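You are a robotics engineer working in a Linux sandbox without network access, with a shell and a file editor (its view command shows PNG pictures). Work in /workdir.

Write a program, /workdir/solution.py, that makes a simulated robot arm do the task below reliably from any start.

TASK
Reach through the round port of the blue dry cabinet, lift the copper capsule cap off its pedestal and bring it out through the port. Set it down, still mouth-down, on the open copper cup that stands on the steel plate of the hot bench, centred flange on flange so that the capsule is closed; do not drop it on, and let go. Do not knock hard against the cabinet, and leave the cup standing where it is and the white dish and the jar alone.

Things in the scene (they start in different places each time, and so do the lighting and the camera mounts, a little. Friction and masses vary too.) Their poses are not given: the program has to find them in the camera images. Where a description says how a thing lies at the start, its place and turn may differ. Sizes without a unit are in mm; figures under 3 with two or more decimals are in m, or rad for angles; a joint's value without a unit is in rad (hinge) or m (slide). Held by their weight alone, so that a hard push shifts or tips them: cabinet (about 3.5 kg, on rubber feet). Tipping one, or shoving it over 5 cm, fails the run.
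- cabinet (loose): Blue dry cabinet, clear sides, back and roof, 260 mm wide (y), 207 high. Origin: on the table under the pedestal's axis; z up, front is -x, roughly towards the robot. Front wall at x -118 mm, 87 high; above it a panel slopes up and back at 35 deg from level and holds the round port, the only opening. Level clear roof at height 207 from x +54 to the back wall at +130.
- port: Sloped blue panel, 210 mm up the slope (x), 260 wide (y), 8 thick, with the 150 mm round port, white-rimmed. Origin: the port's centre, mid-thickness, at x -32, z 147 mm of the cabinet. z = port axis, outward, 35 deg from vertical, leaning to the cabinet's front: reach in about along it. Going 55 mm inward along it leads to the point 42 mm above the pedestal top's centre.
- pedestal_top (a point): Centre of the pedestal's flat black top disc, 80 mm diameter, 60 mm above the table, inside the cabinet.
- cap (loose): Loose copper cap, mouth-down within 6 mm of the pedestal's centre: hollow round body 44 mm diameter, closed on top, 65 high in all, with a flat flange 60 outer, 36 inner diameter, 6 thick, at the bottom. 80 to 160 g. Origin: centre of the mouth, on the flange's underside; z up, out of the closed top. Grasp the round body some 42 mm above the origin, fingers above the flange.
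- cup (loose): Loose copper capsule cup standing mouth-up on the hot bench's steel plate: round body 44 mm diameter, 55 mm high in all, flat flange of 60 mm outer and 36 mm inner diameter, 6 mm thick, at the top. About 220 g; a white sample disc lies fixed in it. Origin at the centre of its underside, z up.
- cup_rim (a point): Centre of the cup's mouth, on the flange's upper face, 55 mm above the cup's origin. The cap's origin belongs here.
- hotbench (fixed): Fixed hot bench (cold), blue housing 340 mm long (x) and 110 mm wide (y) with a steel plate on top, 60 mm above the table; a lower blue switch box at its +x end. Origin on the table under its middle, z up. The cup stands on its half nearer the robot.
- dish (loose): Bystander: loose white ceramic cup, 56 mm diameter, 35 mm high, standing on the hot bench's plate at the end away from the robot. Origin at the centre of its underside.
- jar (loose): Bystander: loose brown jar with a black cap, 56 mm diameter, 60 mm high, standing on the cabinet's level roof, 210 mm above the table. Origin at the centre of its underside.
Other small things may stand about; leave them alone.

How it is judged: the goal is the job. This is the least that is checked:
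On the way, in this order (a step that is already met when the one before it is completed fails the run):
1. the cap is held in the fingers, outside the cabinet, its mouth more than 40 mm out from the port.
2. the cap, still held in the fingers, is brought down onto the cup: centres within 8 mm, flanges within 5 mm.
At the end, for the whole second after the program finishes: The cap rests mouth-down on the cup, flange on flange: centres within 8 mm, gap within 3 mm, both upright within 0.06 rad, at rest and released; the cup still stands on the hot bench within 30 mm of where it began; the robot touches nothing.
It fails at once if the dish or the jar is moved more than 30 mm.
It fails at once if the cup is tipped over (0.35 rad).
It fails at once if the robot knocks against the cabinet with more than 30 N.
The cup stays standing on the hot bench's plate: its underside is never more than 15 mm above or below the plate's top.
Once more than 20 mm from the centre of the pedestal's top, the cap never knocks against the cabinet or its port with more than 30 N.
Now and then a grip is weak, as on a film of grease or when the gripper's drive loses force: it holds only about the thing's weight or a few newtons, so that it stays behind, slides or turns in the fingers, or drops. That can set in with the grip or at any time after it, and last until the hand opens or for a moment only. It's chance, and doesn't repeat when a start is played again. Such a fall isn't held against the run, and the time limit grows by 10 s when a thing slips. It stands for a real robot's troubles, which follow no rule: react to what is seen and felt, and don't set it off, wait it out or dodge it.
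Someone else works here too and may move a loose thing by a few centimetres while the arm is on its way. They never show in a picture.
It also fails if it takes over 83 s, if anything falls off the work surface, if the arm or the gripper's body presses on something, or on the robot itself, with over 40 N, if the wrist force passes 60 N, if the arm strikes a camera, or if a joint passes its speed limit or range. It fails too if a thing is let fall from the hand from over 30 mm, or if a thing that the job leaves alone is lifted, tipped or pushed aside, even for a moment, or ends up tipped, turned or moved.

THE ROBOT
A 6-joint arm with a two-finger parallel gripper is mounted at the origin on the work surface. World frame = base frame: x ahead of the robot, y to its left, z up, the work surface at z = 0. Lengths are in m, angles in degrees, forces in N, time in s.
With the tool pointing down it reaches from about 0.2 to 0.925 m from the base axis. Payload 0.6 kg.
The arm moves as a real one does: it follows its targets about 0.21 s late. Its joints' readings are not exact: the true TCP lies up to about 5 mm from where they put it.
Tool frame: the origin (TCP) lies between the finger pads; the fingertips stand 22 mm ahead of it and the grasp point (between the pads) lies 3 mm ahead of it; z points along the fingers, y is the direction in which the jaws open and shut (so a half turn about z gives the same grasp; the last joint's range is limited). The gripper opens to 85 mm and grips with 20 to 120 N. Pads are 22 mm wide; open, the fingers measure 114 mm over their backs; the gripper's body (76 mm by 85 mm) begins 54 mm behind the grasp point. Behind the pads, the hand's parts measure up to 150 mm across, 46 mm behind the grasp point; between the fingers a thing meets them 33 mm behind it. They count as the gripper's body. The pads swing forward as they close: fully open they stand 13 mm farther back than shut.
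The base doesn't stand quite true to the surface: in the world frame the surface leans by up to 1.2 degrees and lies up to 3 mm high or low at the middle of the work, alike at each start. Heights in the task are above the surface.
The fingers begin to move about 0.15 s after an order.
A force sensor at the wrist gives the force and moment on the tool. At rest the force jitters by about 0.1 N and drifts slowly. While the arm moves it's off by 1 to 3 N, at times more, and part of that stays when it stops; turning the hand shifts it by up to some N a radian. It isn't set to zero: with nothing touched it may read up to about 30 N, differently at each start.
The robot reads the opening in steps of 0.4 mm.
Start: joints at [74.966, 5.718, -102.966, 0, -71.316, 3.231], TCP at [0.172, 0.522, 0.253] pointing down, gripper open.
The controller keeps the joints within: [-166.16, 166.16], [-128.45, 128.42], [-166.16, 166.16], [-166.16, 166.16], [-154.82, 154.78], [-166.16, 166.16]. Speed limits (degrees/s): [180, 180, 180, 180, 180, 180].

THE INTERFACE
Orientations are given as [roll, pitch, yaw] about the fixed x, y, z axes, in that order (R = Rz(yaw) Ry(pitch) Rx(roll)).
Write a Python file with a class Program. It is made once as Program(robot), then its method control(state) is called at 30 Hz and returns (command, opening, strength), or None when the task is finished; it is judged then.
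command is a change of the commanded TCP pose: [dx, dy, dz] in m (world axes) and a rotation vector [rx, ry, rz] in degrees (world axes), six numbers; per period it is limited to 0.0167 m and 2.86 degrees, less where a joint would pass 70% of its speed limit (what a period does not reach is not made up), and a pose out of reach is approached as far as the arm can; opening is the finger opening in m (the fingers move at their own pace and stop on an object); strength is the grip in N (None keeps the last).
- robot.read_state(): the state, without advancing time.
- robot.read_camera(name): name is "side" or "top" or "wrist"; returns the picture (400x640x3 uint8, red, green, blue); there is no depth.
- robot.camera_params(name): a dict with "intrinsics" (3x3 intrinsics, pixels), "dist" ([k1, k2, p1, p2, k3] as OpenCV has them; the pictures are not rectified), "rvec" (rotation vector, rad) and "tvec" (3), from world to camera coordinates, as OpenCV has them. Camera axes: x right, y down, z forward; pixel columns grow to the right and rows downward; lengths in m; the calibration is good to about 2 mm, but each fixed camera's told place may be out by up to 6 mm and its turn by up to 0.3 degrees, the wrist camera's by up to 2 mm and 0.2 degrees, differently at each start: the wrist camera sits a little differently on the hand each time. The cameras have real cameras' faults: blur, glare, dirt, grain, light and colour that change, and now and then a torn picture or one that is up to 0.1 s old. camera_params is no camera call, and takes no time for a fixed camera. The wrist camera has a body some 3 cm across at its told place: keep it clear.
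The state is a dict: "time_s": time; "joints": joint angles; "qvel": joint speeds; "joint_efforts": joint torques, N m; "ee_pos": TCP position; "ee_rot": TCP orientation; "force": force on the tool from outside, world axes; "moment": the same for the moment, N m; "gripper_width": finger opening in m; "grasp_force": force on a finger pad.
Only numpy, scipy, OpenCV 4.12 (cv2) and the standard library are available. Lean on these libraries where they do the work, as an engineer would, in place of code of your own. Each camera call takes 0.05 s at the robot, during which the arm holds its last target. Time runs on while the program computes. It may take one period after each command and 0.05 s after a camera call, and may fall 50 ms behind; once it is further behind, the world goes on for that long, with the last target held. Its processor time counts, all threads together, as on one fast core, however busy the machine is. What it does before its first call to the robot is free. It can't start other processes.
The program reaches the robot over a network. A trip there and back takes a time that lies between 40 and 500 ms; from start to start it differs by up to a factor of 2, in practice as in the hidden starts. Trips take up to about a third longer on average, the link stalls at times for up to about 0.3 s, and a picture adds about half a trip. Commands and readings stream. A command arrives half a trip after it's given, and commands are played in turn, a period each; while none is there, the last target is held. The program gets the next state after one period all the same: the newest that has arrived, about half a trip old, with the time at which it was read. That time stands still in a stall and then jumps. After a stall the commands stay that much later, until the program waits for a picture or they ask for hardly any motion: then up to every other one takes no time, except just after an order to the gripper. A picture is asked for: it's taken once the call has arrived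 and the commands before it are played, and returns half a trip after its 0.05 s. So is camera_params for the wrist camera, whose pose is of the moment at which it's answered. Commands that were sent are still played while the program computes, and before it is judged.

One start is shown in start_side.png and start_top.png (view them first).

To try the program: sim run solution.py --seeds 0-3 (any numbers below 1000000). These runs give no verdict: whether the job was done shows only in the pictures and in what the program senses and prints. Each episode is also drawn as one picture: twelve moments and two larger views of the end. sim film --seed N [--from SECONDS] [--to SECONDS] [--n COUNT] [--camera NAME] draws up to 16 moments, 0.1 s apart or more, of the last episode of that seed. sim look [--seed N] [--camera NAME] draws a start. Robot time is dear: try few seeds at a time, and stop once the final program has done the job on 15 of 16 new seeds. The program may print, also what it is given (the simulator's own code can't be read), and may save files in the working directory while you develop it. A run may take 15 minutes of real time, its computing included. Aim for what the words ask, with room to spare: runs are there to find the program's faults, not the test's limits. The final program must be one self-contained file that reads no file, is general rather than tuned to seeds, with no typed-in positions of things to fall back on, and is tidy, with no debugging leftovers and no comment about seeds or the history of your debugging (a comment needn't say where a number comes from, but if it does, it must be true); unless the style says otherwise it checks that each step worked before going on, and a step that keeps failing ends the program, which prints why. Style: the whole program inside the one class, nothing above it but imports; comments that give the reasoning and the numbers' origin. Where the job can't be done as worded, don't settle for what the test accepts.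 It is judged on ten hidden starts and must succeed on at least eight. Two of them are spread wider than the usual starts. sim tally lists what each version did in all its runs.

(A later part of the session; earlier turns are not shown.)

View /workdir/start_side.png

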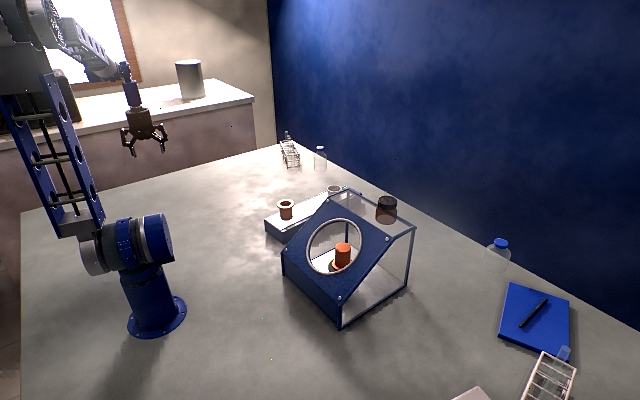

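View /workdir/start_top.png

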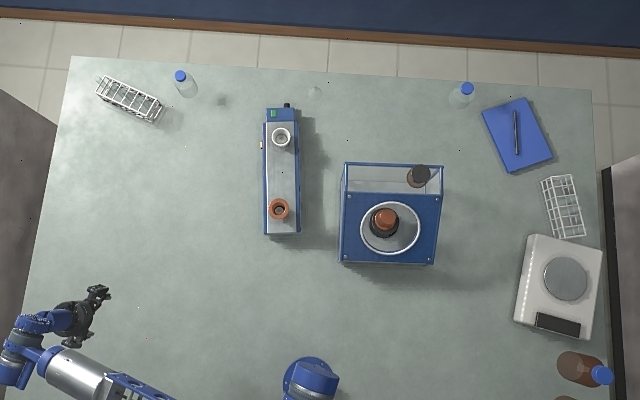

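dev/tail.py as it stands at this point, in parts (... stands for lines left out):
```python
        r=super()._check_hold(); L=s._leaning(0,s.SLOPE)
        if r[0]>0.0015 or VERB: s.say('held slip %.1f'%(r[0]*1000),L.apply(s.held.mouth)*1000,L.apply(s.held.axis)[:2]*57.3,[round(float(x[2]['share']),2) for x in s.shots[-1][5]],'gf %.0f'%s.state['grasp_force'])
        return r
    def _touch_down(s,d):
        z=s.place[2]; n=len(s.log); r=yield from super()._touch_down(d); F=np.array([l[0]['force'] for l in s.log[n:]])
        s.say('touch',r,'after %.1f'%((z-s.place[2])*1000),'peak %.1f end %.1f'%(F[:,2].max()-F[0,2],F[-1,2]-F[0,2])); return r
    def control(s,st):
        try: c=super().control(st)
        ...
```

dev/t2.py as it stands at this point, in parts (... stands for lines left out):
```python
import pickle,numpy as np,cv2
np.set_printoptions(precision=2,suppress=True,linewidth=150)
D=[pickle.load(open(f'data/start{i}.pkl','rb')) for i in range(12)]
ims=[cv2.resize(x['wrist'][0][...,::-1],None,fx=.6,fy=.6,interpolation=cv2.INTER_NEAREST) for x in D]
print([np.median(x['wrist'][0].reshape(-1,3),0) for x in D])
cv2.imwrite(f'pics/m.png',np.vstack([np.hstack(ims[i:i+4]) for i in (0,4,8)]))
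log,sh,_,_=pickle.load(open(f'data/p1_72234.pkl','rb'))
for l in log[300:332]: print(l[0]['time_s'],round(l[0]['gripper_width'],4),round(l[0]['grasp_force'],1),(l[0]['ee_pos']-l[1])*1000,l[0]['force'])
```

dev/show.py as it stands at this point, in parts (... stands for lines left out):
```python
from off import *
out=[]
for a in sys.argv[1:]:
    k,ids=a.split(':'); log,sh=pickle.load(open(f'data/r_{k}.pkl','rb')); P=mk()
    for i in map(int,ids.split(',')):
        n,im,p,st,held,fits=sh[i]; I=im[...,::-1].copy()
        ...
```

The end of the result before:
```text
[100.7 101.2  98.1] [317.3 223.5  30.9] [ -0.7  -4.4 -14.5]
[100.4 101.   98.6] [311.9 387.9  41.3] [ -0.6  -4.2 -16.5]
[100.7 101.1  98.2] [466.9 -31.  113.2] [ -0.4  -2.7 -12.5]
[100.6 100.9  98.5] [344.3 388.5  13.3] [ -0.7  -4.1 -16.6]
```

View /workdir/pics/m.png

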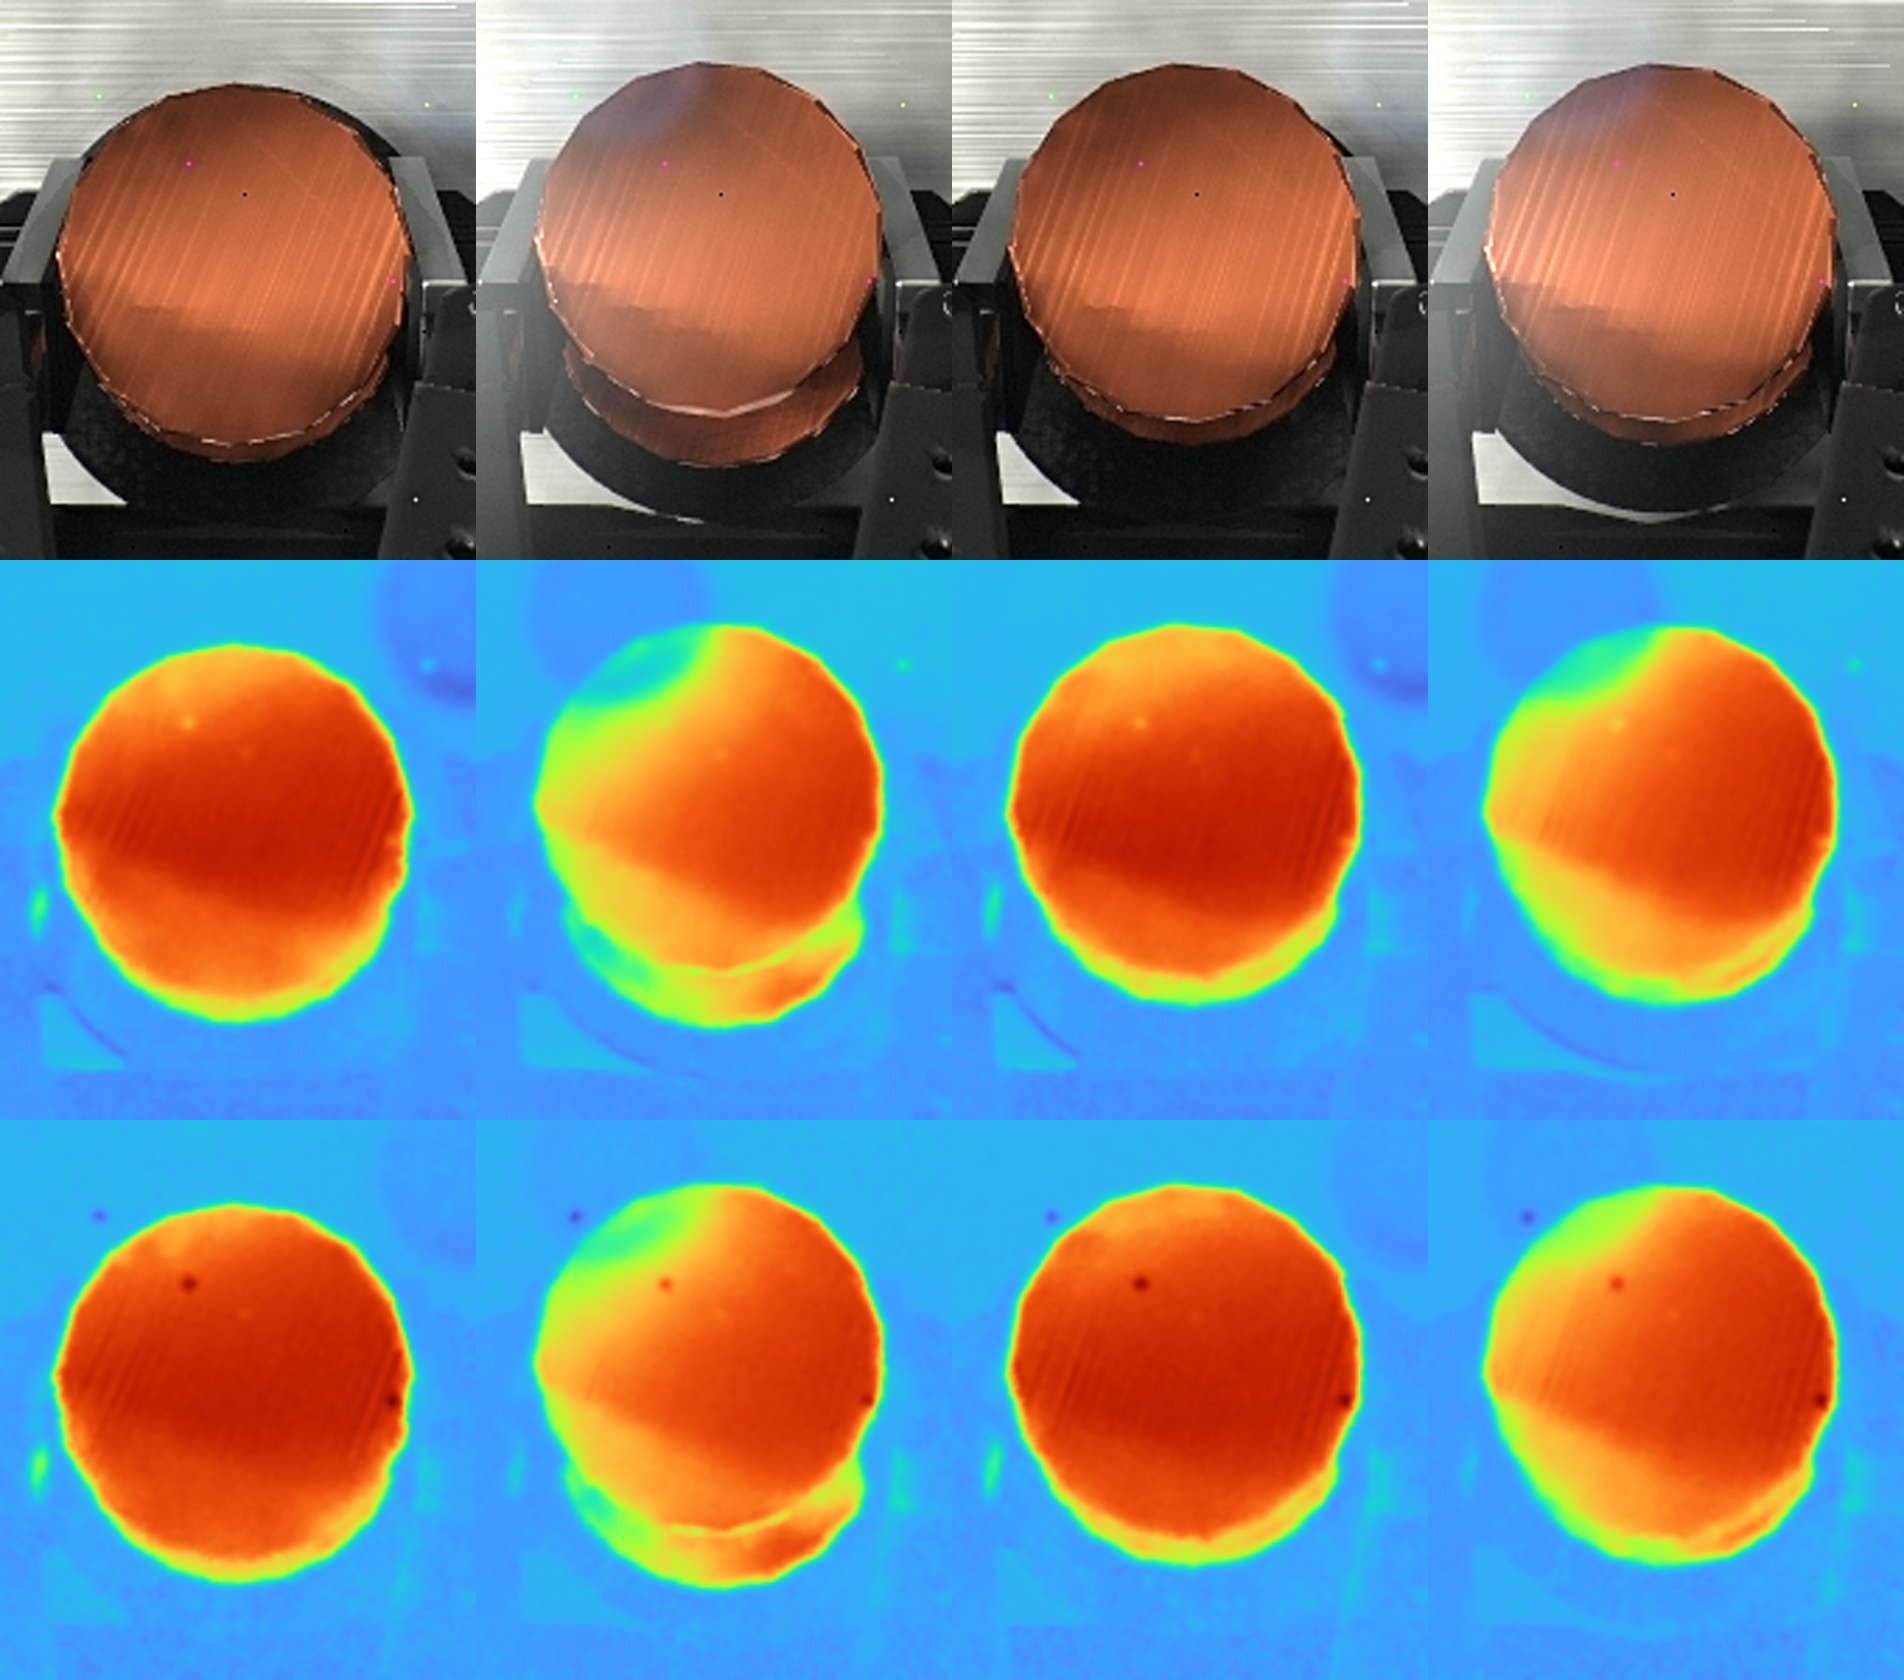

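```bash
cd /workdir; cat > dev/edit2.py <<'E'
s=open('solution.py').read()
def rep(a,b):
    global s
    assert s.count(a)==1,a
    s=s.replace(a,b)
s=s[:s.index('    def _find_standing')]
rep('''    # TCP height at which''','''    # A cap on its side rests on its flange and its top edge, 8 mm lower and 59 mm away.
    LYING_DIP = np.arctan2(8, 59)
    # TCP height at which''')
rep('''        self.steps = self._job()
''','''        self.last_place = None  # where the cap last was; None while it is on the pedestal
        self.steps = self._job()
''')
rep('''        self.state = state
        try:''','''        self.state = state
        if self.held and self._gripping():
            self.last_place = np.array(state["ee_pos"])
        try:''')
rep('''        red, _, blue = cv2.split(rgb / self.white[name])
''','''        red, green, blue = cv2.split(rgb / self.white[name])
        cool = (green + blue) / 2
''')
rep("chroma=red - blue, warmth=(red - blue) / (red + blue + 20)","chroma=red - cool, warmth=(red - cool) / (red + cool + 20)")
rep('''to the image's steepest fall.

        Returns''','''to the image's last marked fall.

        The last rather than the steepest, because a shaded flange may lie beyond a bright
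        top. Returns''')
rep('''        strength = fall.max(axis=1)
        clear = strength > 0.2 * np.percentile(strength, 75)
        return pixels + offsets[fall.argmax(axis=1), None] * normals, clear
''','''        strength = fall.max(axis=1, keepdims=True)
        least = np.maximum(0.35 * strength, 0.12 * np.percentile(strength, 75))
        peaks = (fall == maximum_filter1d(fall, 5, axis=1)) & (fall > least)
        shifts = np.where(peaks, offsets, -reach).max(axis=1, keepdims=True)
        return pixels + shifts * normals, peaks.any(axis=1)
''')
rep("gaussian_filter1d, uniform","gaussian_filter1d, maximum_filter1d, uniform")
rep('''        A grid over +-shift and +-swing, then a finer one. Returns (contrast, pose)."""''','''        A grid over +-shift (along the thing's x and y) and +-swing, then a finer one.
        Returns (contrast, pose)."""''')
rep('''(0.004, 0.06)):
            moves = np.linspace(-shift, shift, max(5, int(shift / 0.003)))
''','''((0.004, 0.004), 0.06)):
            moves = [np.linspace(-far, far, max(5, int(far / 0.003))) for far in shift]
''')
rep('''            poses = pose + np.stack(np.meshgrid(moves, moves, 0, turns), -1).reshape(-1, 4)
''','''            grid = np.stack(np.meshgrid(*moves, 0, turns), -1).reshape(-1, 4)
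            poses = np.c_[self._placed(grid[:, :3], pose), pose[3] + grid[:, 3]]
''')
rep("other, pose, shift, swing)\n\n    def _match_bench","other, pose, (shift, shift), swing)\n\n    def _match_bench")
a=s.index('    def _match_bench'); b=s.index('    def _fit_cabinet')
s=s[:a]+'''    def _match_bench(self, view, place):
        """Finds the blue strips on both sides of the steel plate, then their near ends."""
        def strips(alongs, acrosses):
            return np.array([[x, side * y, self.PLATE_TOP - 0.005]
                             for x in alongs for y in acrosses for side in (1, -1)])

        beside = (-0.045, 0.045, 0.07, 0.095)
        contrast, pose = self._match_blue(
            view, strips(beside, [0.049]), strips(beside, [0.033, 0.066]),
            np.r_[place[:2], 0, 0], (0.01, 0.035), 0.9)
        _, pose = self._match_blue(
            view, strips([-0.163, -0.15, 0.0, 0.15], [0.049]), strips([-0.178, -0.19], [0.049]),
            pose, (0.17, 0.008), 0.06)
        return contrast, pose

'''+s[b:]
rep('''    def _snap(self''','''    @staticmethod
    def _local(points, pose):
        """World points in the frame of a thing at `pose`."""
        return Rotation.from_euler("z", -pose[3]).apply(points - pose[:3])

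    def _snap(self''')
rep('''        return found[clear]
''','''        return found[clear] if clear.sum() > 20 else found
''')
s+='''    def _best_fit(self, view, least_area, fits_for):
        """The best of `fits_for(blob)` over the copper blobs, or None if none is good.

        The lowest warmth keeps shaded and hazy copper; the higher ones are for when a
        warm background runs into the outline."""
        best = SimpleNamespace(share=0)
        for least_warmth in (0.05, 0.09, 0.14):
            fits = [fit for blob in self._copper_blobs(view.warmth, least_warmth, least_area)
                    for fit in fits_for(blob)]
            best = max([best] + fits, key=lambda fit: fit.share)
            if best.share > 0.75:
                break
        return best if best.share > 0.5 else None

    def _find_near(self, view, shape, mouth, axis, within, tilt_doubt=0.003):
        """The cap or cup at about this height and attitude, `within` of `mouth`, or None."""
        middle = np.mean(shape[1][1:]) * axis

        def fits_for(blob):
            start = self._point_at_height(view, blob.centre, (mouth + middle)[2]) - middle
            if np.linalg.norm(start - mouth) > within:
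                return []
            fit = self._fit_copper(view, self._blob_edge(view, blob), shape, start, axis,
                                   tilt_doubt)
            return [fit] if abs(fit.mouth[2] - mouth[2]) < 0.025 else []

        return self._best_fit(view, 800, fits_for)

    def _find_held(self, view):
        """The cap's pose between the fingers, or None if it is not seen there."""
        place, hand = self._measured_pose()
        mouth, axis = place + hand.apply(self.held.mouth), hand.apply(self.held.axis)

        def fits_for(blob):
            if np.linalg.norm(blob.centre - self._project(view, place)) > 90:
                return []
            edge = self._blob_edge(view, blob)
            # If most of the outline lies as before, the rest is the cup's, running into it.
            gaps = self._outside_by(view, self.CAP, mouth, axis, edge)
            if np.mean(np.abs(gaps) < 1.5) > 0.5:
                edge = edge[gaps < 12]
            slid = self._fit_copper(view, edge, self.CAP, mouth, axis, tilt_doubt=1e-4)
            turned = self._fit_copper(view, edge, self.CAP, mouth, axis, tilt_doubt=0.1)
            # A free fit's tilt scatters by a degree, so a turn has to be clear to count.
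            clear = turned.axis @ axis < np.cos(0.04) and turned.cost < 0.8 * slid.cost
            return [turned if clear else slid]

        return self._best_fit(view, 5000, fits_for)

    def _find_fallen(self, view):
        """The cap wherever and however it has come to rest, or None."""
        # Ways to rest, as (axis, mouth's height): mouth down, mouth up, or on its side.
        rests = [(self.UP, 0.0), (-self.UP, 0.065)] + [
            (self._lying_axis(heading), 0.030) for heading in np.radians(range(0, 360, 60))]

        def fits_for(blob):
            spot = self._point_at_height(view, blob.centre, 0.09)
            if np.linalg.norm((spot - self.last_place)[:2]) > 0.4 or blob.area > 8000:
                return []
            floors = [0.0]
            if np.all(np.abs(self._local(spot, self.bench)[:2]) < [0.19, 0.07]):
                floors += [self.PLATE_TOP, self.PLATE_TOP + self.CUP_HEIGHT]
            if np.linalg.norm((spot - self.cabinet[:3])[:2]) < 0.05:
                floors += [self.PEDESTAL_TOP]
            floors = self.cabinet[2] + np.array(floors)
            edge, fits = self._blob_edge(view, blob), []
            for axis, height in rests:
                middle = 0.03 * axis
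                start = self._point_at_height(view, blob.centre, floors.mean() + height + middle[2])
                fit = self._fit_copper(view, edge, self.CAP, start - middle, axis,
                                       tilt_doubt=0.003 if abs(axis[2]) == 1 else 0.5)
                # The outline's size gives the height roughly; the nearest floor, exactly.
                resting = height + floors[np.abs(floors + height - fit.mouth[2]).argmin()]
                if abs(fit.axis[2] - axis[2]) < 0.3 and abs(fit.mouth[2] - resting) < 0.04:
                    fit.mouth = self._point_at_height(view, self._project(view, fit.mouth), resting)
                    fits.append(fit)
            fits = sorted(fits, key=lambda fit: fit.cost)[:1]
            # The bare cup looks like a cap with its mouth up, which is of no use either.
            return [fit for fit in fits if fit.axis[2] > -0.9]

        fit = self._best_fit(view, 700, fits_for)
        if fit is None:
            # A cap right beside the cup makes one blob with it.
            fit = self._best_fit(self._without(view, self.CUP, self.cup, self.UP), 700, fits_for)
        return fit

    def _lying_axis(self, heading):
        return Rotation.from_euler("yz", [self.LYING_DIP, heading]).apply([1, 0, 0])

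    def _without(self, view, shape, mouth, axis):
        """The view with a known thing's silhouette, and 5 pixels around it, made grey."""
        warmth = view.warmth.copy()
        for pixels in self._cylinder_pixels(view, shape, mouth, axis):
            hull = cv2.convexHull(np.round(pixels).astype(np.int32))
            cv2.fillConvexPoly(warmth, hull, 0)
            cv2.polylines(warmth, [hull], True, 0, 10)
        return SimpleNamespace(**{**vars(view), "warmth": warmth})

    def _cup_has_moved(self, view):
        """Whether copper shows beside the cup's place, in a view without the cap."""
        rest = self._without(view, self.CUP, self.cup, self.UP)
        return any(np.linalg.norm(self._point_at_height(view, blob.centre, self.cup[2]) - self.cup)
                   < 0.06 for blob in self._copper_blobs(rest.warmth, 0.17, 300))

    def _look(self, find, camera="wrist"):
        """Applies `find` to a new picture; to up to three, as one may be torn or blurred."""
        for _ in range(3):
            view = self._picture(camera)
            found = find(view)
            if found is not None:
                break
        return found, view

    # ------------------------------------------------------------------ reach and room

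    @staticmethod
    def _pose_of(joints):
        """The TCP's pose. The link offsets were fitted to the arm's own readings."""
        links = ((0, 0.0109, 0.2488), (0, 0, 0.457), (0, 0, 0.5316),
                 (0, -0.0418, 0), (0, 0, 0.2799), (0, 0, 0))
        axes = np.array([[0, 0, 1], [0, 1, 0], [0, -1, 0], [0, 0, 1], [0, -1, 0], [0, 0, 1]])
        angles = joints + [0, 0, 0, 0, 0, np.pi]
        place, turn = np.zeros(3), np.eye(3)
        for joint, link in zip(Rotation.from_rotvec(axes * angles[:, None]).as_matrix(), links):
            turn = turn @ joint
            place = place + turn @ link
        return place, turn

    def _joints_for(self, place, hand):
        """Joints for a pose, or None if they are near a limit or the wrist is near straight."""
        wanted = hand.as_matrix()

        def miss(joints):
            reached, turn = self._pose_of(joints)
            return np.r_[reached - place, 0.3 * (turn - wanted).ravel()]

        bearing = np.arctan2(place[1], place[0])
        start = [bearing, 0.1, -1.9, 0, -1.2, bearing - np.arctan2(wanted[1, 0], wanted[0, 0])]
        fit = least_squares(miss, start, method="lm", max_nfev=200)
        joints = (fit.x + np.pi) % (2 * np.pi) - np.pi
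        low, high = np.radians([[-160, -120, -160, -160, -140, -158], [160, 120, -20, 160, -14, 158]])
        return joints if fit.cost < 1e-8 and np.all((low < joints) & (joints < high)) else None

    def _room(self, place, hand, opening):
        """The least gap between the hand, as a set of balls, and the things around it."""
        balls = [(0, 0, -0.095, 0.045), (0, 0, -0.15, 0.04), (0, 0, -0.21, 0.04),
                 (0, 0, -0.28, 0.08), (*self.mount[1], 0.025)]
        for side in (1, -1):
            balls += [(0, side * (opening / 2 + 0.005), 0.008, 0.013),
                      (0, side * (opening / 2 + 0.016), -0.043, 0.018), (0, side * 0.046, -0.08, 0.02)]
        balls = np.array(balls)
        return self._gaps(place + hand.apply(balls[:, :3]), balls[:, 3]).min()

    def _gaps(self, centres, radii):
        """The gaps from balls to the cabinet, jar, bench, dish, cup and the robot's base."""
        def box(points, low, high):
            return np.linalg.norm(points - np.clip(points, low, high), axis=1)

        def post(points, radius, height):
            return np.hypot(np.maximum(np.linalg.norm(points[:, :2], axis=1) - radius, 0),
                            np.maximum(points[:, 2] - height, 0))

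        cabinet, bench = self._local(centres, self.cabinet), self._local(centres, self.bench)
        over_panel = (cabinet - self.PORT) @ [-np.sin(self.SLOPE), 0, np.cos(self.SLOPE)] - 0.008
        # The jar and the dish are taken to fill the roof and the bench's far end.
        return np.min([
            np.maximum(box(cabinet, [-0.122, -0.134, 0], [0.134, 0.134, 0.21]), over_panel),
            box(cabinet, [0.06, -0.13, 0.2], [0.13, 0.13, 0.27]),
            box(bench, [-0.17, -0.055, 0], [0.22, 0.055, self.PLATE_TOP]),
            box(bench, [0.08, -0.045, 0], [0.17, 0.045, self.PLATE_TOP + 0.035]),
            post(centres - self.cup, 0.03, 0), post(centres, 0.09, 0.30)], axis=0) - radii

    def _roomiest(self, options, opening):
        """Of options in order of liking, each a list of poses, the first within reach that
        has 20 mm of room; failing that, the one with the most."""
        rooms = [min(0.02, *(self._room(*pose, opening) for pose in poses)) for poses in options]
        for index in np.argsort(np.negative(rooms), kind="stable"):
            if rooms[index] > 0.002 and all(self._joints_for(*pose) is not None
                                            for pose in options[index]):
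                return options[index]
        raise self.Failed("the hand has no room or no reach to get there")

    # ------------------------------------------------------------------ motion

    def _measured_pose(self):
        return (np.array(self.state["ee_pos"]),
                Rotation.from_euler("xyz", self.state["ee_rot"], degrees=True))

    @staticmethod
    def _leaning(yaw, tilt):
        """The hand pointing `tilt` from straight down towards `yaw`, camera uppermost."""
        return Rotation.from_euler("xyz", [np.pi, -tilt, yaw])

    @staticmethod
    def _backed_off(place, hand, distance):
        return place - hand.apply([0, 0, distance]), hand

    def _step(self, place, hand):
        """The command that takes the commanded pose to this one."""
        command = np.r_[place - self.place, (hand * self.hand.inv()).as_rotvec(degrees=True)]
        self.place, self.hand = place, hand
        return command

    def _wait(self, seconds):
        for _ in range(round(seconds * self.RATE)):
            yield np.zeros(6)

    def _settle(self):
        """Waits until the arm has caught up with its commands. False if it does not."""
        for _ in range(2 * self.RATE):
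            yield np.zeros(6)
            place, hand = self._measured_pose()
            if (np.linalg.norm(place - self.place) < 0.002
                    and (hand * self.hand.inv()).magnitude() < 0.015
                    and np.abs(self.state["qvel"]).max() < 0.6):
                return True
        # Motion that the controller cut short is not made up: go on from where the arm is.
        self.place, self.hand = self._measured_pose()
        return False

    def _move(self, *poses, speed, force_limit=np.inf):
        """Moves through (place, hand) poses, at one speed or one for each, and settles.

        False if the arm did not get there or was stopped by a force."""
        places, hands = zip((self.place, self.hand), *poses)
        hands = Rotation.concatenate(hands)
        # 0.8 rad/s leaves the wrist joints, which may turn faster than the hand, in bounds.
        spans = np.maximum(np.linalg.norm(np.diff(places, axis=0), axis=1) / speed,
                           (hands[1:] * hands[:-1].inv()).magnitude() / 0.8) + 1e-3
        knots = np.r_[0, np.cumsum(spans)]
        # Two running means round off the start, the corners and the end, and keep the
        # acceleration near a tenth of gravity.
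        blend = 2 * int(2 + 8 * np.max(speed)) + 1
        times = np.clip(np.arange(-blend, knots[-1] * self.RATE + blend) / self.RATE, 0, knots[-1])
        path = np.column_stack([np.interp(times, knots, row) for row in np.transpose(places)]
                               + [times])
        for _ in range(2):
            path = uniform_filter1d(path, blend, axis=0, mode="nearest")
        turns = Slerp(knots, hands)(np.clip(path[:, 3], 0, knots[-1]))
        free = np.array(self.state["force"])
        for place, hand in zip(path[:, :3], turns):
            if np.linalg.norm(self.state["force"] - free) > force_limit:
                # The commands are ahead of the arm: take back what it has not yet done.
                yield from self._move(self._measured_pose(), speed=0.12)
                return False
            yield self._step(place, hand)
        return (yield from self._settle())

    def _travel(self, place, hand, way_out=None):
        """Goes, by way of the pose `way_out` if given, up, across and down to a pose."""
        start, start_hand = way_out or (self.place, self.hand)
        # The lowest crossing with 25 mm to spare is the quickest, and the shortest fall for
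        # a cap that slips. 0.2 m keeps the cap over the glassware on the table.
        for height in np.linspace(0.2, self.TRAVEL_HEIGHT + 0.02, 6):
            ends = [np.r_[point[:2], max(point[2], height)] for point in (start, place)]
            across = list(zip(np.linspace(*ends, 12), self._hands_between(*ends, start_hand, hand)))
            gaps = [self._room(*pose, self.state["gripper_width"]) for pose in across]
            if self.held:
                gaps += [self._gaps((point + turn.apply(self.held.mouth))[None], 0.03)[0]
                         for point, turn in across]
            if min(gaps) > 0.025:
                break
        if not (yield from self._move((start, start_hand), *across, (place, hand),
                                      speed=[0.2] + [0.3] * 12 + [0.2])):
            yield from self._move((place, hand), speed=0.1)

    def _hands_between(self, start, end, start_hand, end_hand):
        """12 attitudes from one to the other. A large turn follows the joints, since the
        short way round may lead through the last joint's limit."""
        if (end_hand * start_hand.inv()).magnitude() > 0.5:
            joints = self._joints_for(start, start_hand), self._joints_for(end, end_hand)
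            if joints[0] is not None and joints[1] is not None:
                return Rotation.from_matrix([self._pose_of(q)[1] for q in np.linspace(*joints, 12)])
        return Slerp([0, 1], Rotation.concatenate([start_hand, end_hand]))(np.linspace(0, 1, 12))

    def _touch_down(self, quick, slow):
        """Lowers the cap until it bears, by at most `quick` and then, gently, `slow`."""
        readings = []
        for _ in range(5):
            readings.append(self.state["force"][2])
            yield np.zeros(6)
        free, gentle = np.mean(readings), self.place[2] - quick
        for _ in range(10 * self.RATE):
            height = self.state["ee_pos"][2]
            readings.append(self.state["force"][2])
            # The cap weighs up to 1.6 N, so 3 N more means that it is being pressed on.
            if min(readings[-2:]) - free > 3 or not self._gripping():
                yield self._step(np.r_[self.place[:2], height], self.hand)
                break
            if height < gentle - slow + 0.001:
                break
            # The arm gives about 3 N per mm of overtravel. Limiting the commands' lead
            # over the readings limits that force, however late the link is.
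            speed, lead = (0.02, 0.006) if self.place[2] > gentle else (0.005, 0.0025)
            target = max(self.place[2] - speed / self.RATE, height - lead, gentle - slow)
            yield self._step(np.r_[self.place[:2], min(target, self.place[2])], self.hand)
        yield from self._wait(0.4)

    # ------------------------------------------------------------------ gripping

    def _open(self, opening):
        self.opening, self.held = opening, None
        for _ in range(3 * self.RATE):
            yield np.zeros(6)
            if self.state["gripper_width"] > opening - 0.002:
                return
        raise self.Failed("the fingers do not open")

    def _gripping(self):
        """Whether the fingers are stopped by something as wide as the cap's body."""
        return 0.034 < self.state["gripper_width"] < 0.049

    def _check_hold(self):
        """Measures the cap in the hand anew.

        Returns how far its mouth has slipped, and the view without the cap."""
        fit, view = self._look(self._find_held) if self._gripping() else (None, None)
        if fit is None or not self._gripping():
            raise self.Retry("the cap is not in the fingers")
        place, hand = self._measured_pose()
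        before = self.held.mouth
        self.held = SimpleNamespace(mouth=hand.inv().apply(fit.mouth - place),
                                    axis=hand.inv().apply(fit.axis))
        return (np.linalg.norm(self.held.mouth - before),
                self._without(view, self.CAP, fit.mouth, fit.axis))

    def _grip_place(self, mouth, axis, hand):
        """The TCP's place for gripping the cap with this hand."""
        return mouth + self.GRIP_HEIGHT * axis - hand.apply([0, 0, self.GRASP_AHEAD])

    def _grip_and_lift(self, mouth, axis, hand):
        """Goes the last 90 mm to the cap, grips it, lifts it 12 mm and sees that it came along."""
        place = self._grip_place(mouth, axis, hand)
        if not (yield from self._move(self._backed_off(place, hand, 0.09), (place, hand),
                                      speed=0.05, force_limit=8)):
            raise self.Retry("the hand met something on its way to the cap")
        opening = self.opening
        for _ in range(3):
            self.opening = 0.0
            for _ in range(2 * self.RATE):
                yield np.zeros(6)
                if self.state["grasp_force"] > self.GRIP_FORCE / 2:
                    break
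            yield from self._wait(0.1)
            self.held = SimpleNamespace(mouth=hand.inv().apply(mouth - place),
                                        axis=hand.inv().apply(axis))
            self._check_hold()
            yield from self._move((place + 0.012 * self.UP, hand), speed=0.05)
            slip, _ = self._check_hold()
            if slip < 0.003 and self.state["grasp_force"] > self.GRIP_FORCE / 2:
                return
            print("The grip is weak: setting the cap down to grip it again.")
            yield from self._touch_down(0.012, 0.0)
            yield from self._open(opening)
            fit, _ = self._look(lambda view: self._find_near(view, self.CAP, mouth, axis, 0.03))
            if fit is None or np.linalg.norm((fit.mouth - mouth)[:2]) > 0.012:
                raise self.Retry("the cap has shifted")
            mouth = np.r_[fit.mouth[:2], mouth[2]]
            place = self._grip_place(mouth, axis, hand)
            yield from self._move((place, hand), speed=0.04)
        raise self.Retry("the grip stays weak")

    def _back_away(self):
        """After a mishap: sets down what may still be held, lets go and draws back."""
        if self.held and self._gripping():
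            yield from self._touch_down(self.place[2] - 0.04, 0.0)
        yield from self._open(max(self.opening, self.NARROW))
        if self.place[2] < 0.2:
            yield from self._move(self._backed_off(self.place, self.hand, 0.11), speed=0.12)

    # ------------------------------------------------------------------ the job

    def _survey(self, view):
        """Rough (cabinet, bench, cup) from the top view, or None.

        Of the copper-coloured blobs, the cap is the one with the blue panel around it and
        the cup the one between the bench's blue strips."""
        for least_warmth in (0.06, 0.11, 0.03):
            places = [self._point_at_height(view, blob.centre, 0.1)
                      for blob in self._copper_blobs(view.warmth, least_warmth, 80)
                      if blob.area < 900]
            places = [place for place in places if np.linalg.norm(place[:2]) < 0.925]
            if len(places) < 2:
                continue
            panel, cabinet = max((self._match_cabinet(view, np.r_[place[:2], 0, 0], 0.025, 0.9)
                                  for place in places), key=lambda match: match[0])
            strips, bench, cup = max(
                ((*self._match_bench(view, place), place) for place in places
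                 if np.any(np.abs(self._local(place, cabinet)[:2]) > [0.18, 0.15])),
                key=lambda match: match[0], default=(0, None, None))
            if min(panel, strips) > 0.055:
                return cabinet, bench, np.r_[cup[:2], self.PLATE_TOP + self.CUP_HEIGHT]
        return None

    def _cabinet_and_cap(self, view):
        cabinet = self._fit_cabinet(view, self.cabinet)
        if cabinet is None:
            return None
        top = cabinet[:3] + self.PEDESTAL_TOP * self.UP
        cap = self._find_near(view, self.CAP, top, self.UP, 0.05)
        if cap is None:
            return None
        # The rim is the larger feature and tells the height better than the cap does.
        return cabinet, self._point_at_height(view, self._project(view, cap.mouth), top[2])

    def _take_from_cabinet(self):
        """Grips and lifts the cap. Returns the way out, or None if the cap is not there."""
        hand = self._leaning(self.cabinet[3], self.SLOPE)
        cap = self.cabinet[:3] + self.PEDESTAL_TOP * self.UP
        # From 170 mm the whole rim is in view.
        yield from self._travel(*self._backed_off(self._grip_place(cap, self.UP, hand), hand, 0.17))
        self.opening = self.NARROW
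        # The hand goes in only when two looks in a row agree: things may have been moved.
        for look in range(5):
            found, _ = self._look(self._cabinet_and_cap)
            if found is None:
                return None
            moved = np.linalg.norm((found[1] - cap)[:2])
            self.cabinet, cap = found
            # The cap is round, so for one that stands off centre the hand may turn about
            # it until the knuckles are near the middle of the port again.
            ahead, aside, _ = self._local(cap, self.cabinet) - self.PORT
            turn = np.arctan2(aside - np.clip(aside, -0.003, 0.003), max(ahead, 0.02))
            hand = self._leaning(self.cabinet[3] + np.clip(turn, -0.5, 0.5), self.SLOPE)
            if look > 0 and moved < 0.004:
                yield from self._grip_and_lift(cap, self.UP, hand)
                # The mouth starts 80 mm inside the port and so ends 80 mm outside it.
                return self._backed_off(self.place, hand, 0.16)
            yield from self._move(self._backed_off(self._grip_place(cap, self.UP, hand), hand, 0.10),
                                  speed=0.15)
        raise self.Retry("the cap's place does not settle")

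    def _search(self):
        """Looks down from both sides of where the cap last was, until it is seen."""
        bearing = np.arctan2(self.last_place[1], self.last_place[0])
        away = np.copysign(1, self._local(self.last_place, self.cabinet)[1])
        # Seen from one side, the cap's outline tells which way up it is.
        for offset in ([-0.06, 0.12 * away, 0], [-0.12, -0.10 * away, 0], [0.06, 0, 0]):
            place = np.r_[self.last_place[:2], self.TRAVEL_HEIGHT - 0.02]
            yield from self._travel(place + Rotation.from_euler("z", bearing).apply(offset),
                                    self._leaning(bearing, 0.25))
            fit, _ = self._look(self._find_fallen, tries=1)
            if fit is not None:
                return fit
        raise self.Failed("the cap is not to be seen mouth-down or on its side")

    def _plan_grip(self, fit):
        """(mouth, axis, hand) for gripping a cap that rests outside the cabinet."""
        if fit.axis[2] > 0.9:
            mouth, axis = fit.mouth, self.UP
            hands = [self._leaning(self.bench[3] + turn, tilt) for tilt in (self.SLOPE, 0.25)
                     for turn in np.radians(sorted(range(-120, 121, 15), key=abs))]
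        else:
            # Taken 3 mm above its axis, so that the fingertips stay off the floor.
            mouth = fit.mouth + 0.003 * self.UP
            axis = self._lying_axis(np.arctan2(fit.axis[1], fit.axis[0]))
            # The hand comes from above and from the closed end, so that it still points
            # downwards with the cap upright. Under 52 degrees the camera is too low.
            lying = Rotation.align_vectors([axis, -self.UP], [self.UP, [1, 0, 0]], [np.inf, 1])[0]
            hands = [lying * self._leaning(roll, tilt)
                     for tilt in np.radians([52, 62, 72]) for roll in (0, 0.15, -0.15)]
        grips = [(self._grip_place(mouth, axis, hand), hand) for hand in hands]
        options = [[self._backed_off(*grip, distance) for distance in (0, 0.05, 0.11)]
                   for grip in grips]
        return mouth, axis, self._roomiest(options, self.opening)[0][1]

    def _take_from_outside(self):
        """Finds, grips and lifts a cap that was dropped or badly set. Returns the way out."""
        fit = yield from self._search()
        if np.all(np.abs(self._local(fit.mouth + 0.03 * fit.axis, self.cabinet)[:2]) < 0.12):
            raise self.Failed("the cap has fallen inside the cabinet, out of the hand's reach")
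        self.opening = 0.066
        mouth, axis, hand = self._plan_grip(fit)
        for _ in range(3):
            yield from self._travel(*self._backed_off(self._grip_place(mouth, axis, hand), hand, 0.11))
            height, doubt = fit.mouth[2], 0.003 if axis[2] > 0.9 else 0.2
            fit, view = self._look(
                lambda view: self._find_near(view, self.CAP, mouth, axis, 0.05, doubt))
            if fit is None:
                break
            fit.mouth = self._point_at_height(view, self._project(view, fit.mouth),
                                              max(height, fit.mouth[2]))
            mouth, axis, hand = self._plan_grip(fit)
            if (hand * self.hand.inv()).magnitude() < 0.35:
                yield from self._grip_and_lift(mouth, axis, hand)
                return self.place + 0.03 * self.UP, hand
        raise self.Retry("the cap does not look the same from close by")

    def _pose_for_mouth(self, mouth, hand):
        """The pose closest to `hand` that holds the cap upright with its mouth there."""
        hand = Rotation.align_vectors(self.UP, hand.apply(self.held.axis))[0] * hand
        return mouth - hand.apply(self.held.mouth), hand

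    def _cup_viewpoint(self):
        """Where to measure the cup from: 110 mm short of it, since the held cap hides what
        is below it, and on a side that leaves the hand room to set the cap down."""
        options = []
        for yaw in self.bench[3] + np.radians(sorted(range(-75, 76, 15), key=abs)):
            hand = self._leaning(yaw, self.SLOPE)
            mouth = self.cup + [-0.11 * np.cos(yaw), -0.11 * np.sin(yaw), 0.04]
            setting = self._pose_for_mouth(self.cup, hand)
            options.append([(mouth - hand.apply(self.held.mouth), hand), setting,
                            self._backed_off(*setting, 0.11)])
        return self._roomiest(options, 0.066)[0]

    def _lower_onto_cup(self):
        """From the viewpoint: True when the cap, still held, rests on the cup."""
        hand = self.hand
        yield from self._move(self._pose_for_mouth(self.cup + 0.03 * self.UP, hand), speed=0.15)
        slip, view = self._check_hold()
        if self._cup_has_moved(view):
            return False
        if slip > 0.0015:
            yield from self._move(self._pose_for_mouth(self.cup + 0.03 * self.UP, hand), speed=0.05)
        # The camera gives the rim's height to about 3 mm, so the last 6 mm go by feel.
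        yield from self._touch_down(0.024, 0.014)
        self._check_hold()
        place, hand = self._measured_pose()
        miss = place + hand.apply(self.held.mouth) - self.cup
        # Within these bounds the cap stands safely, and a fresh grip corrects it best.
        if np.linalg.norm(miss[:2]) < 0.01 and abs(miss[2]) < 0.01:
            return True
        yield from self._move((self.place + 0.03 * self.UP, self.hand), speed=0.1)
        return False

    def _put_on_cup(self, way_out):
        """Carries the cap to the cup, sets it down, lets go and draws back."""
        for _ in range(4):
            yield from self._travel(*self._cup_viewpoint(), way_out)
            way_out = None
            _, view = self._check_hold()
            cup = self._find_near(view, self.CUP, self.cup, self.UP, 0.09)
            if cup is None:
                # It may have been moved in under the cap: look from farther back.
                self.cup = self.cup + np.append(0.3 * (self.place - self.cup)[:2], 0)
                continue
            moved, self.cup = np.linalg.norm((cup.mouth - self.cup)[:2]), cup.mouth
            if moved < 0.025 and (yield from self._lower_onto_cup()):
                yield from self._open(0.066)
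                yield from self._move(self._backed_off(self.place, self.hand, 0.11), speed=0.12)
                return
        raise self.Failed("the cap cannot be brought down centred on the cup")

    def _check_closed(self):
        """Sees that the released cap stands on the cup, within half the allowed 8 mm."""
        cap, view = self._look(lambda view: self._find_near(view, self.CAP, self.cup, self.UP, 0.05))
        if cap is None:
            raise self.Retry("the cap is not seen on the cup")
        miss = np.linalg.norm((cap.mouth - self.cup)[:2])
        if miss > 0.004 or self._cup_has_moved(self._without(view, self.CAP, cap.mouth, cap.axis)):
            raise self.Retry("the cap stands off centre")
        print(f"Capsule closed, centres {1000 * miss:.1f} mm apart.")

    def _job(self):
        self.place, self.hand = self._measured_pose()
        found, _ = self._look(self._survey, "top")
        if found is None:
            raise self.Failed("the cabinet and the cup are not seen from above")
        self.cabinet, self.bench, self.cup = found
        self._picture("wrist")  # of the bare table, for the white balance and the mount
        for _ in range(4):
            try:
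                way_out = None
                if (self.last_place is None
                        or np.linalg.norm((self.last_place - self.cabinet[:3])[:2]) < 0.06):
                    way_out = yield from self._take_from_cabinet()
                if way_out is None and self.last_place is None:
                    raise self.Retry("no cap is seen on the pedestal")
                yield from self._put_on_cup(way_out or (yield from self._take_from_outside()))
                self._check_closed()
                return
            except self.Retry as reason:
                print(f"Attempt failed: {reason}.")
                yield from self._back_away()
        raise self.Failed("four attempts have failed")
'''
rep('''camera="wrist"):
        """Applies `find` to a new picture; to up to three, as one may be torn or blurred."""
        for _ in range(3):''','''camera="wrist", tries=3):
        """Applies `find` to a new picture, or to several, as one may be torn or blurred."""
        for _ in range(tries):''')
open('solution.py','w').write(s)

t=open('dev/tail.py').read()
a=t.index('    def _find_standing'); b=t.index('    def _check_hold')
t=t[:a]+'''    def _find_near(s,view,shape,*a):
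        f=super()._find_near(view,shape,*a); s.say('cap' if shape is s.CAP else 'cup',*((None,) if f is None else (f.mouth*1000,'d',(f.mouth-a[0])*1000,round(f.share,2)))); return f
    def _find_fallen(s,view):
        f=super()._find_fallen(view); s.say('fallen',*((None,) if f is None else (f.mouth*1000,f.axis*100,round(f.share,2)))); return f
    def _settle(s):
        p=s.place; r=yield from super()._settle()
        if not r: s.say('NOT SETTLED',(p-s.place)*1000,s.state['joints'])
        return r
    def _cup_has_moved(s,v):
        r=super()._cup_has_moved(v)
        if r: s.say('CUP MOVED')
        return r
'''+t[b:]
t=t.replace("_touch_down(s,d)","_touch_down(s,*d)").replace("_touch_down(d)","_touch_down(*d)").replace("'touch',r,","'touch',")
open('dev/tail.py','w').write(t)
E
python3 dev/edit2.py
cat > dev/t6.py <<'E'
from off import *
from types import SimpleNamespace as N
out=[]
for i in range(12):
    P=mk(); d=pickle.load(open(f'data/start{i}.pkl','rb')); v=view(P,*d['top'],'top'); t=time.time()
    cab,be,cup=P._survey(v); print(i,round(time.time()-t,2),P._local(cup,be)*1000,P._local(cup,cab)*1000,P._match_bench(v,cup)[0],P._match_cabinet(v,cab,.02,.1)[0])
    I=d['top'][0][...,::-1].copy()
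    cv2.polylines(I,[P._project(v,P._placed(np.array([[-.17,-.055,.055],[.17,-.055,.055],[.17,.055,.055],[-.17,.055,.055]]),be)).round().astype(np.int32)],True,(0,0,255)); out.append(I[40:340,120:560])
cv2.imwrite(f'pics/m.png',np.vstack([np.hstack(out[i:i+4]) for i in (0,4,8)]))
for k in (83440,11776,26914,57331):
    log,sh=pickle.load(open(f'data/r_{k}.pkl','rb')); P=mk(); L=P._leaning(0,P.SLOPE)
    for i,(n,im,p,st,held,fits) in enumerate(sh):
        v=view(P,im,p,n,st)
        if held:
            P.held=N(mouth=L.inv().apply([.002,0,-.048]),axis=L.inv().apply(P.UP)); f=P._find_held(v); pl,h=P._measured_pose()
            print(k,i,(L*h.inv()).apply(f.mouth-pl)*1000,(L*h.inv()).apply(f.axis)*57.3,round(f.share,2))
        for e,shape,g in fits:
            if not held or shape==P.CUP:
                f=P._find_near(v,shape,g['mouth'],P.UP,.05); print('    ',i,shape==P.CUP,f.mouth*1000,round(f.share,2))
E
python3 dev/t6.py
```

View /workdir/pics/m.png

```text
0 0.11 [  8.9  -3.  115. ] [ 104.7 -331.2  115. ] 0.11934316 0.13332868
1 0.06 [  0.8  -4.6 115. ] [162.2 426.2 115. ] 0.11104681 0.18315451
2 0.07 [  0.5   2.1 115. ] [ -55.2 -220.2  115. ] 0.11314851 0.17385218
3 0.1 [-10.1   1.1 115. ] [-87.4 428.6 115. ] 0.14080425 0.20953035
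4 0.11 [  2.6   7.2 115. ] [  95.5 -504.7  115. ] 0.11085049 0.20026207
5 0.08 [-20.5  -1.5 115. ] [-43.1 247.9 115. ] 0.10309845 0.16102129
6 0.1 [ 42.    0.7 115. ] [  18.4 -362.2  115. ] 0.110066295 0.12977508
7 0.07 [-71.4  -1.6 115. ] [-200.   299.9  115. ] 0.13851006 0.18374448
8 0.07 [  4.3   7.9 115. ] [   5.6 -566.6  115. ] 0.11564349 0.18103331
9 0.05 [ 15.   -4.1 115. ] [ 21.9 304.9 115. ] 0.09548225 0.17520003
10 0.08 [-14.2   4.9 115. ] [ -79.6 -462.   115. ] 0.12776962 0.1804555
11 0.15 [-111.     7.2  115. ] [ -77.1 -539.5  115. ] 0.08333651 0.13235693
     2 False [626.1 162.9  61.4] 0.97
     3 False [626.2 162.9  61.3] 1.0
83440 4 [  1.9  -0.9 -48.1] [ 0.  -0.  57.3] 0.96
83440 5 [ -1.5  -0.6 -50.3] [ 9.  -0.1 56.6] 0.86
83440 6 [  6.6  -0.8 -47.9] [ 0.  -0.  57.3] 0.95
83440 7 [  6.5  -0.8 -47.7] [ 0.  -0.  57.3] 0.92
83440 8 [  6.6  -0.9 -47.1] [ 0.  -0.  57.3] 0.84
     8 True [ 646.3 -187.7  109.7] 0.88
83440 9 [  6.6  -0.9 -47.4] [ 0.  -0.  57.3] 0.88
83440 10 [  6.6  -0.9 -47.3] [ 0.  -0.  57.3] 0.87
     11 False [ 645.  -188.1  113.6] 0.9
     2 False [ 494.2 -302.9   56.8] 1.0
     3 False [ 494.1 -302.8   57.5] 1.0
11776 4 [  2.3   1.  -47.9] [ 0.  -0.  57.3] 0.87
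11776 5 [  2.4   0.9 -48.3] [ 0.  -0.  57.3] 0.72
11776 6 [  2.3   1.  -48.3] [ 0.  -0.  57.3] 0.83
     6 True [569.6 148.  113.8] 0.91
11776 7 [  2.3   1.  -48. ] [ 0.  -0.  57.3] 0.83
11776 8 [  2.5   1.1 -48.6] [ 0.  -0.  57.3] 0.71
     9 False [568.7 147.6 117.2] 1.0
     2 False [599.   95.6  59. ] 1.0
     3 False [598.8  96.   59.5] 1.0
26914 4 [  1.9  -0.4 -47.9] [ 0.  -0.  57.3] 0.89
26914 5 [  0.   -0.4 -50.6] [ 5.5  0.1 57. ] 0.77
26914 6 [  4.5  -0.4 -47.5] [ 0.  -0.  57.3] 0.91
26914 7 [  4.5  -0.4 -47.7] [ 0.  -0.  57.3] 0.9
26914 8 [  4.5  -0.4 -47.6] [ 0.  -0.  57.3] 0.9
26914 9 [  4.5  -0.4 -48. ] [ 0.  -0.  57.3] 0.91
     2 False [ 599.5 -337.3   57.2] 1.0
     3 False [ 599.6 -337.2   57.8] 1.0
57331 4 [  2.1  -0.4 -47.7] [ 0.  -0.  57.3] 0.91
57331 5 [  2.   -0.4 -47.4] [ 0.  -0.  57.3] 0.84
57331 6 [  2.3  -0.3 -48.2] [ 0.  -0.  57.3] 0.86
     6 True [499.1  89.  114.8] 0.98
57331 7 [  2.3  -0.3 -48.3] [ 0.  -0.  57.3] 0.91
57331 8 [  2.2  -0.3 -48. ] [ 0.  -0.  57.3] 0.81
     9 False [497.8  88.7 119.6] 0.96
```

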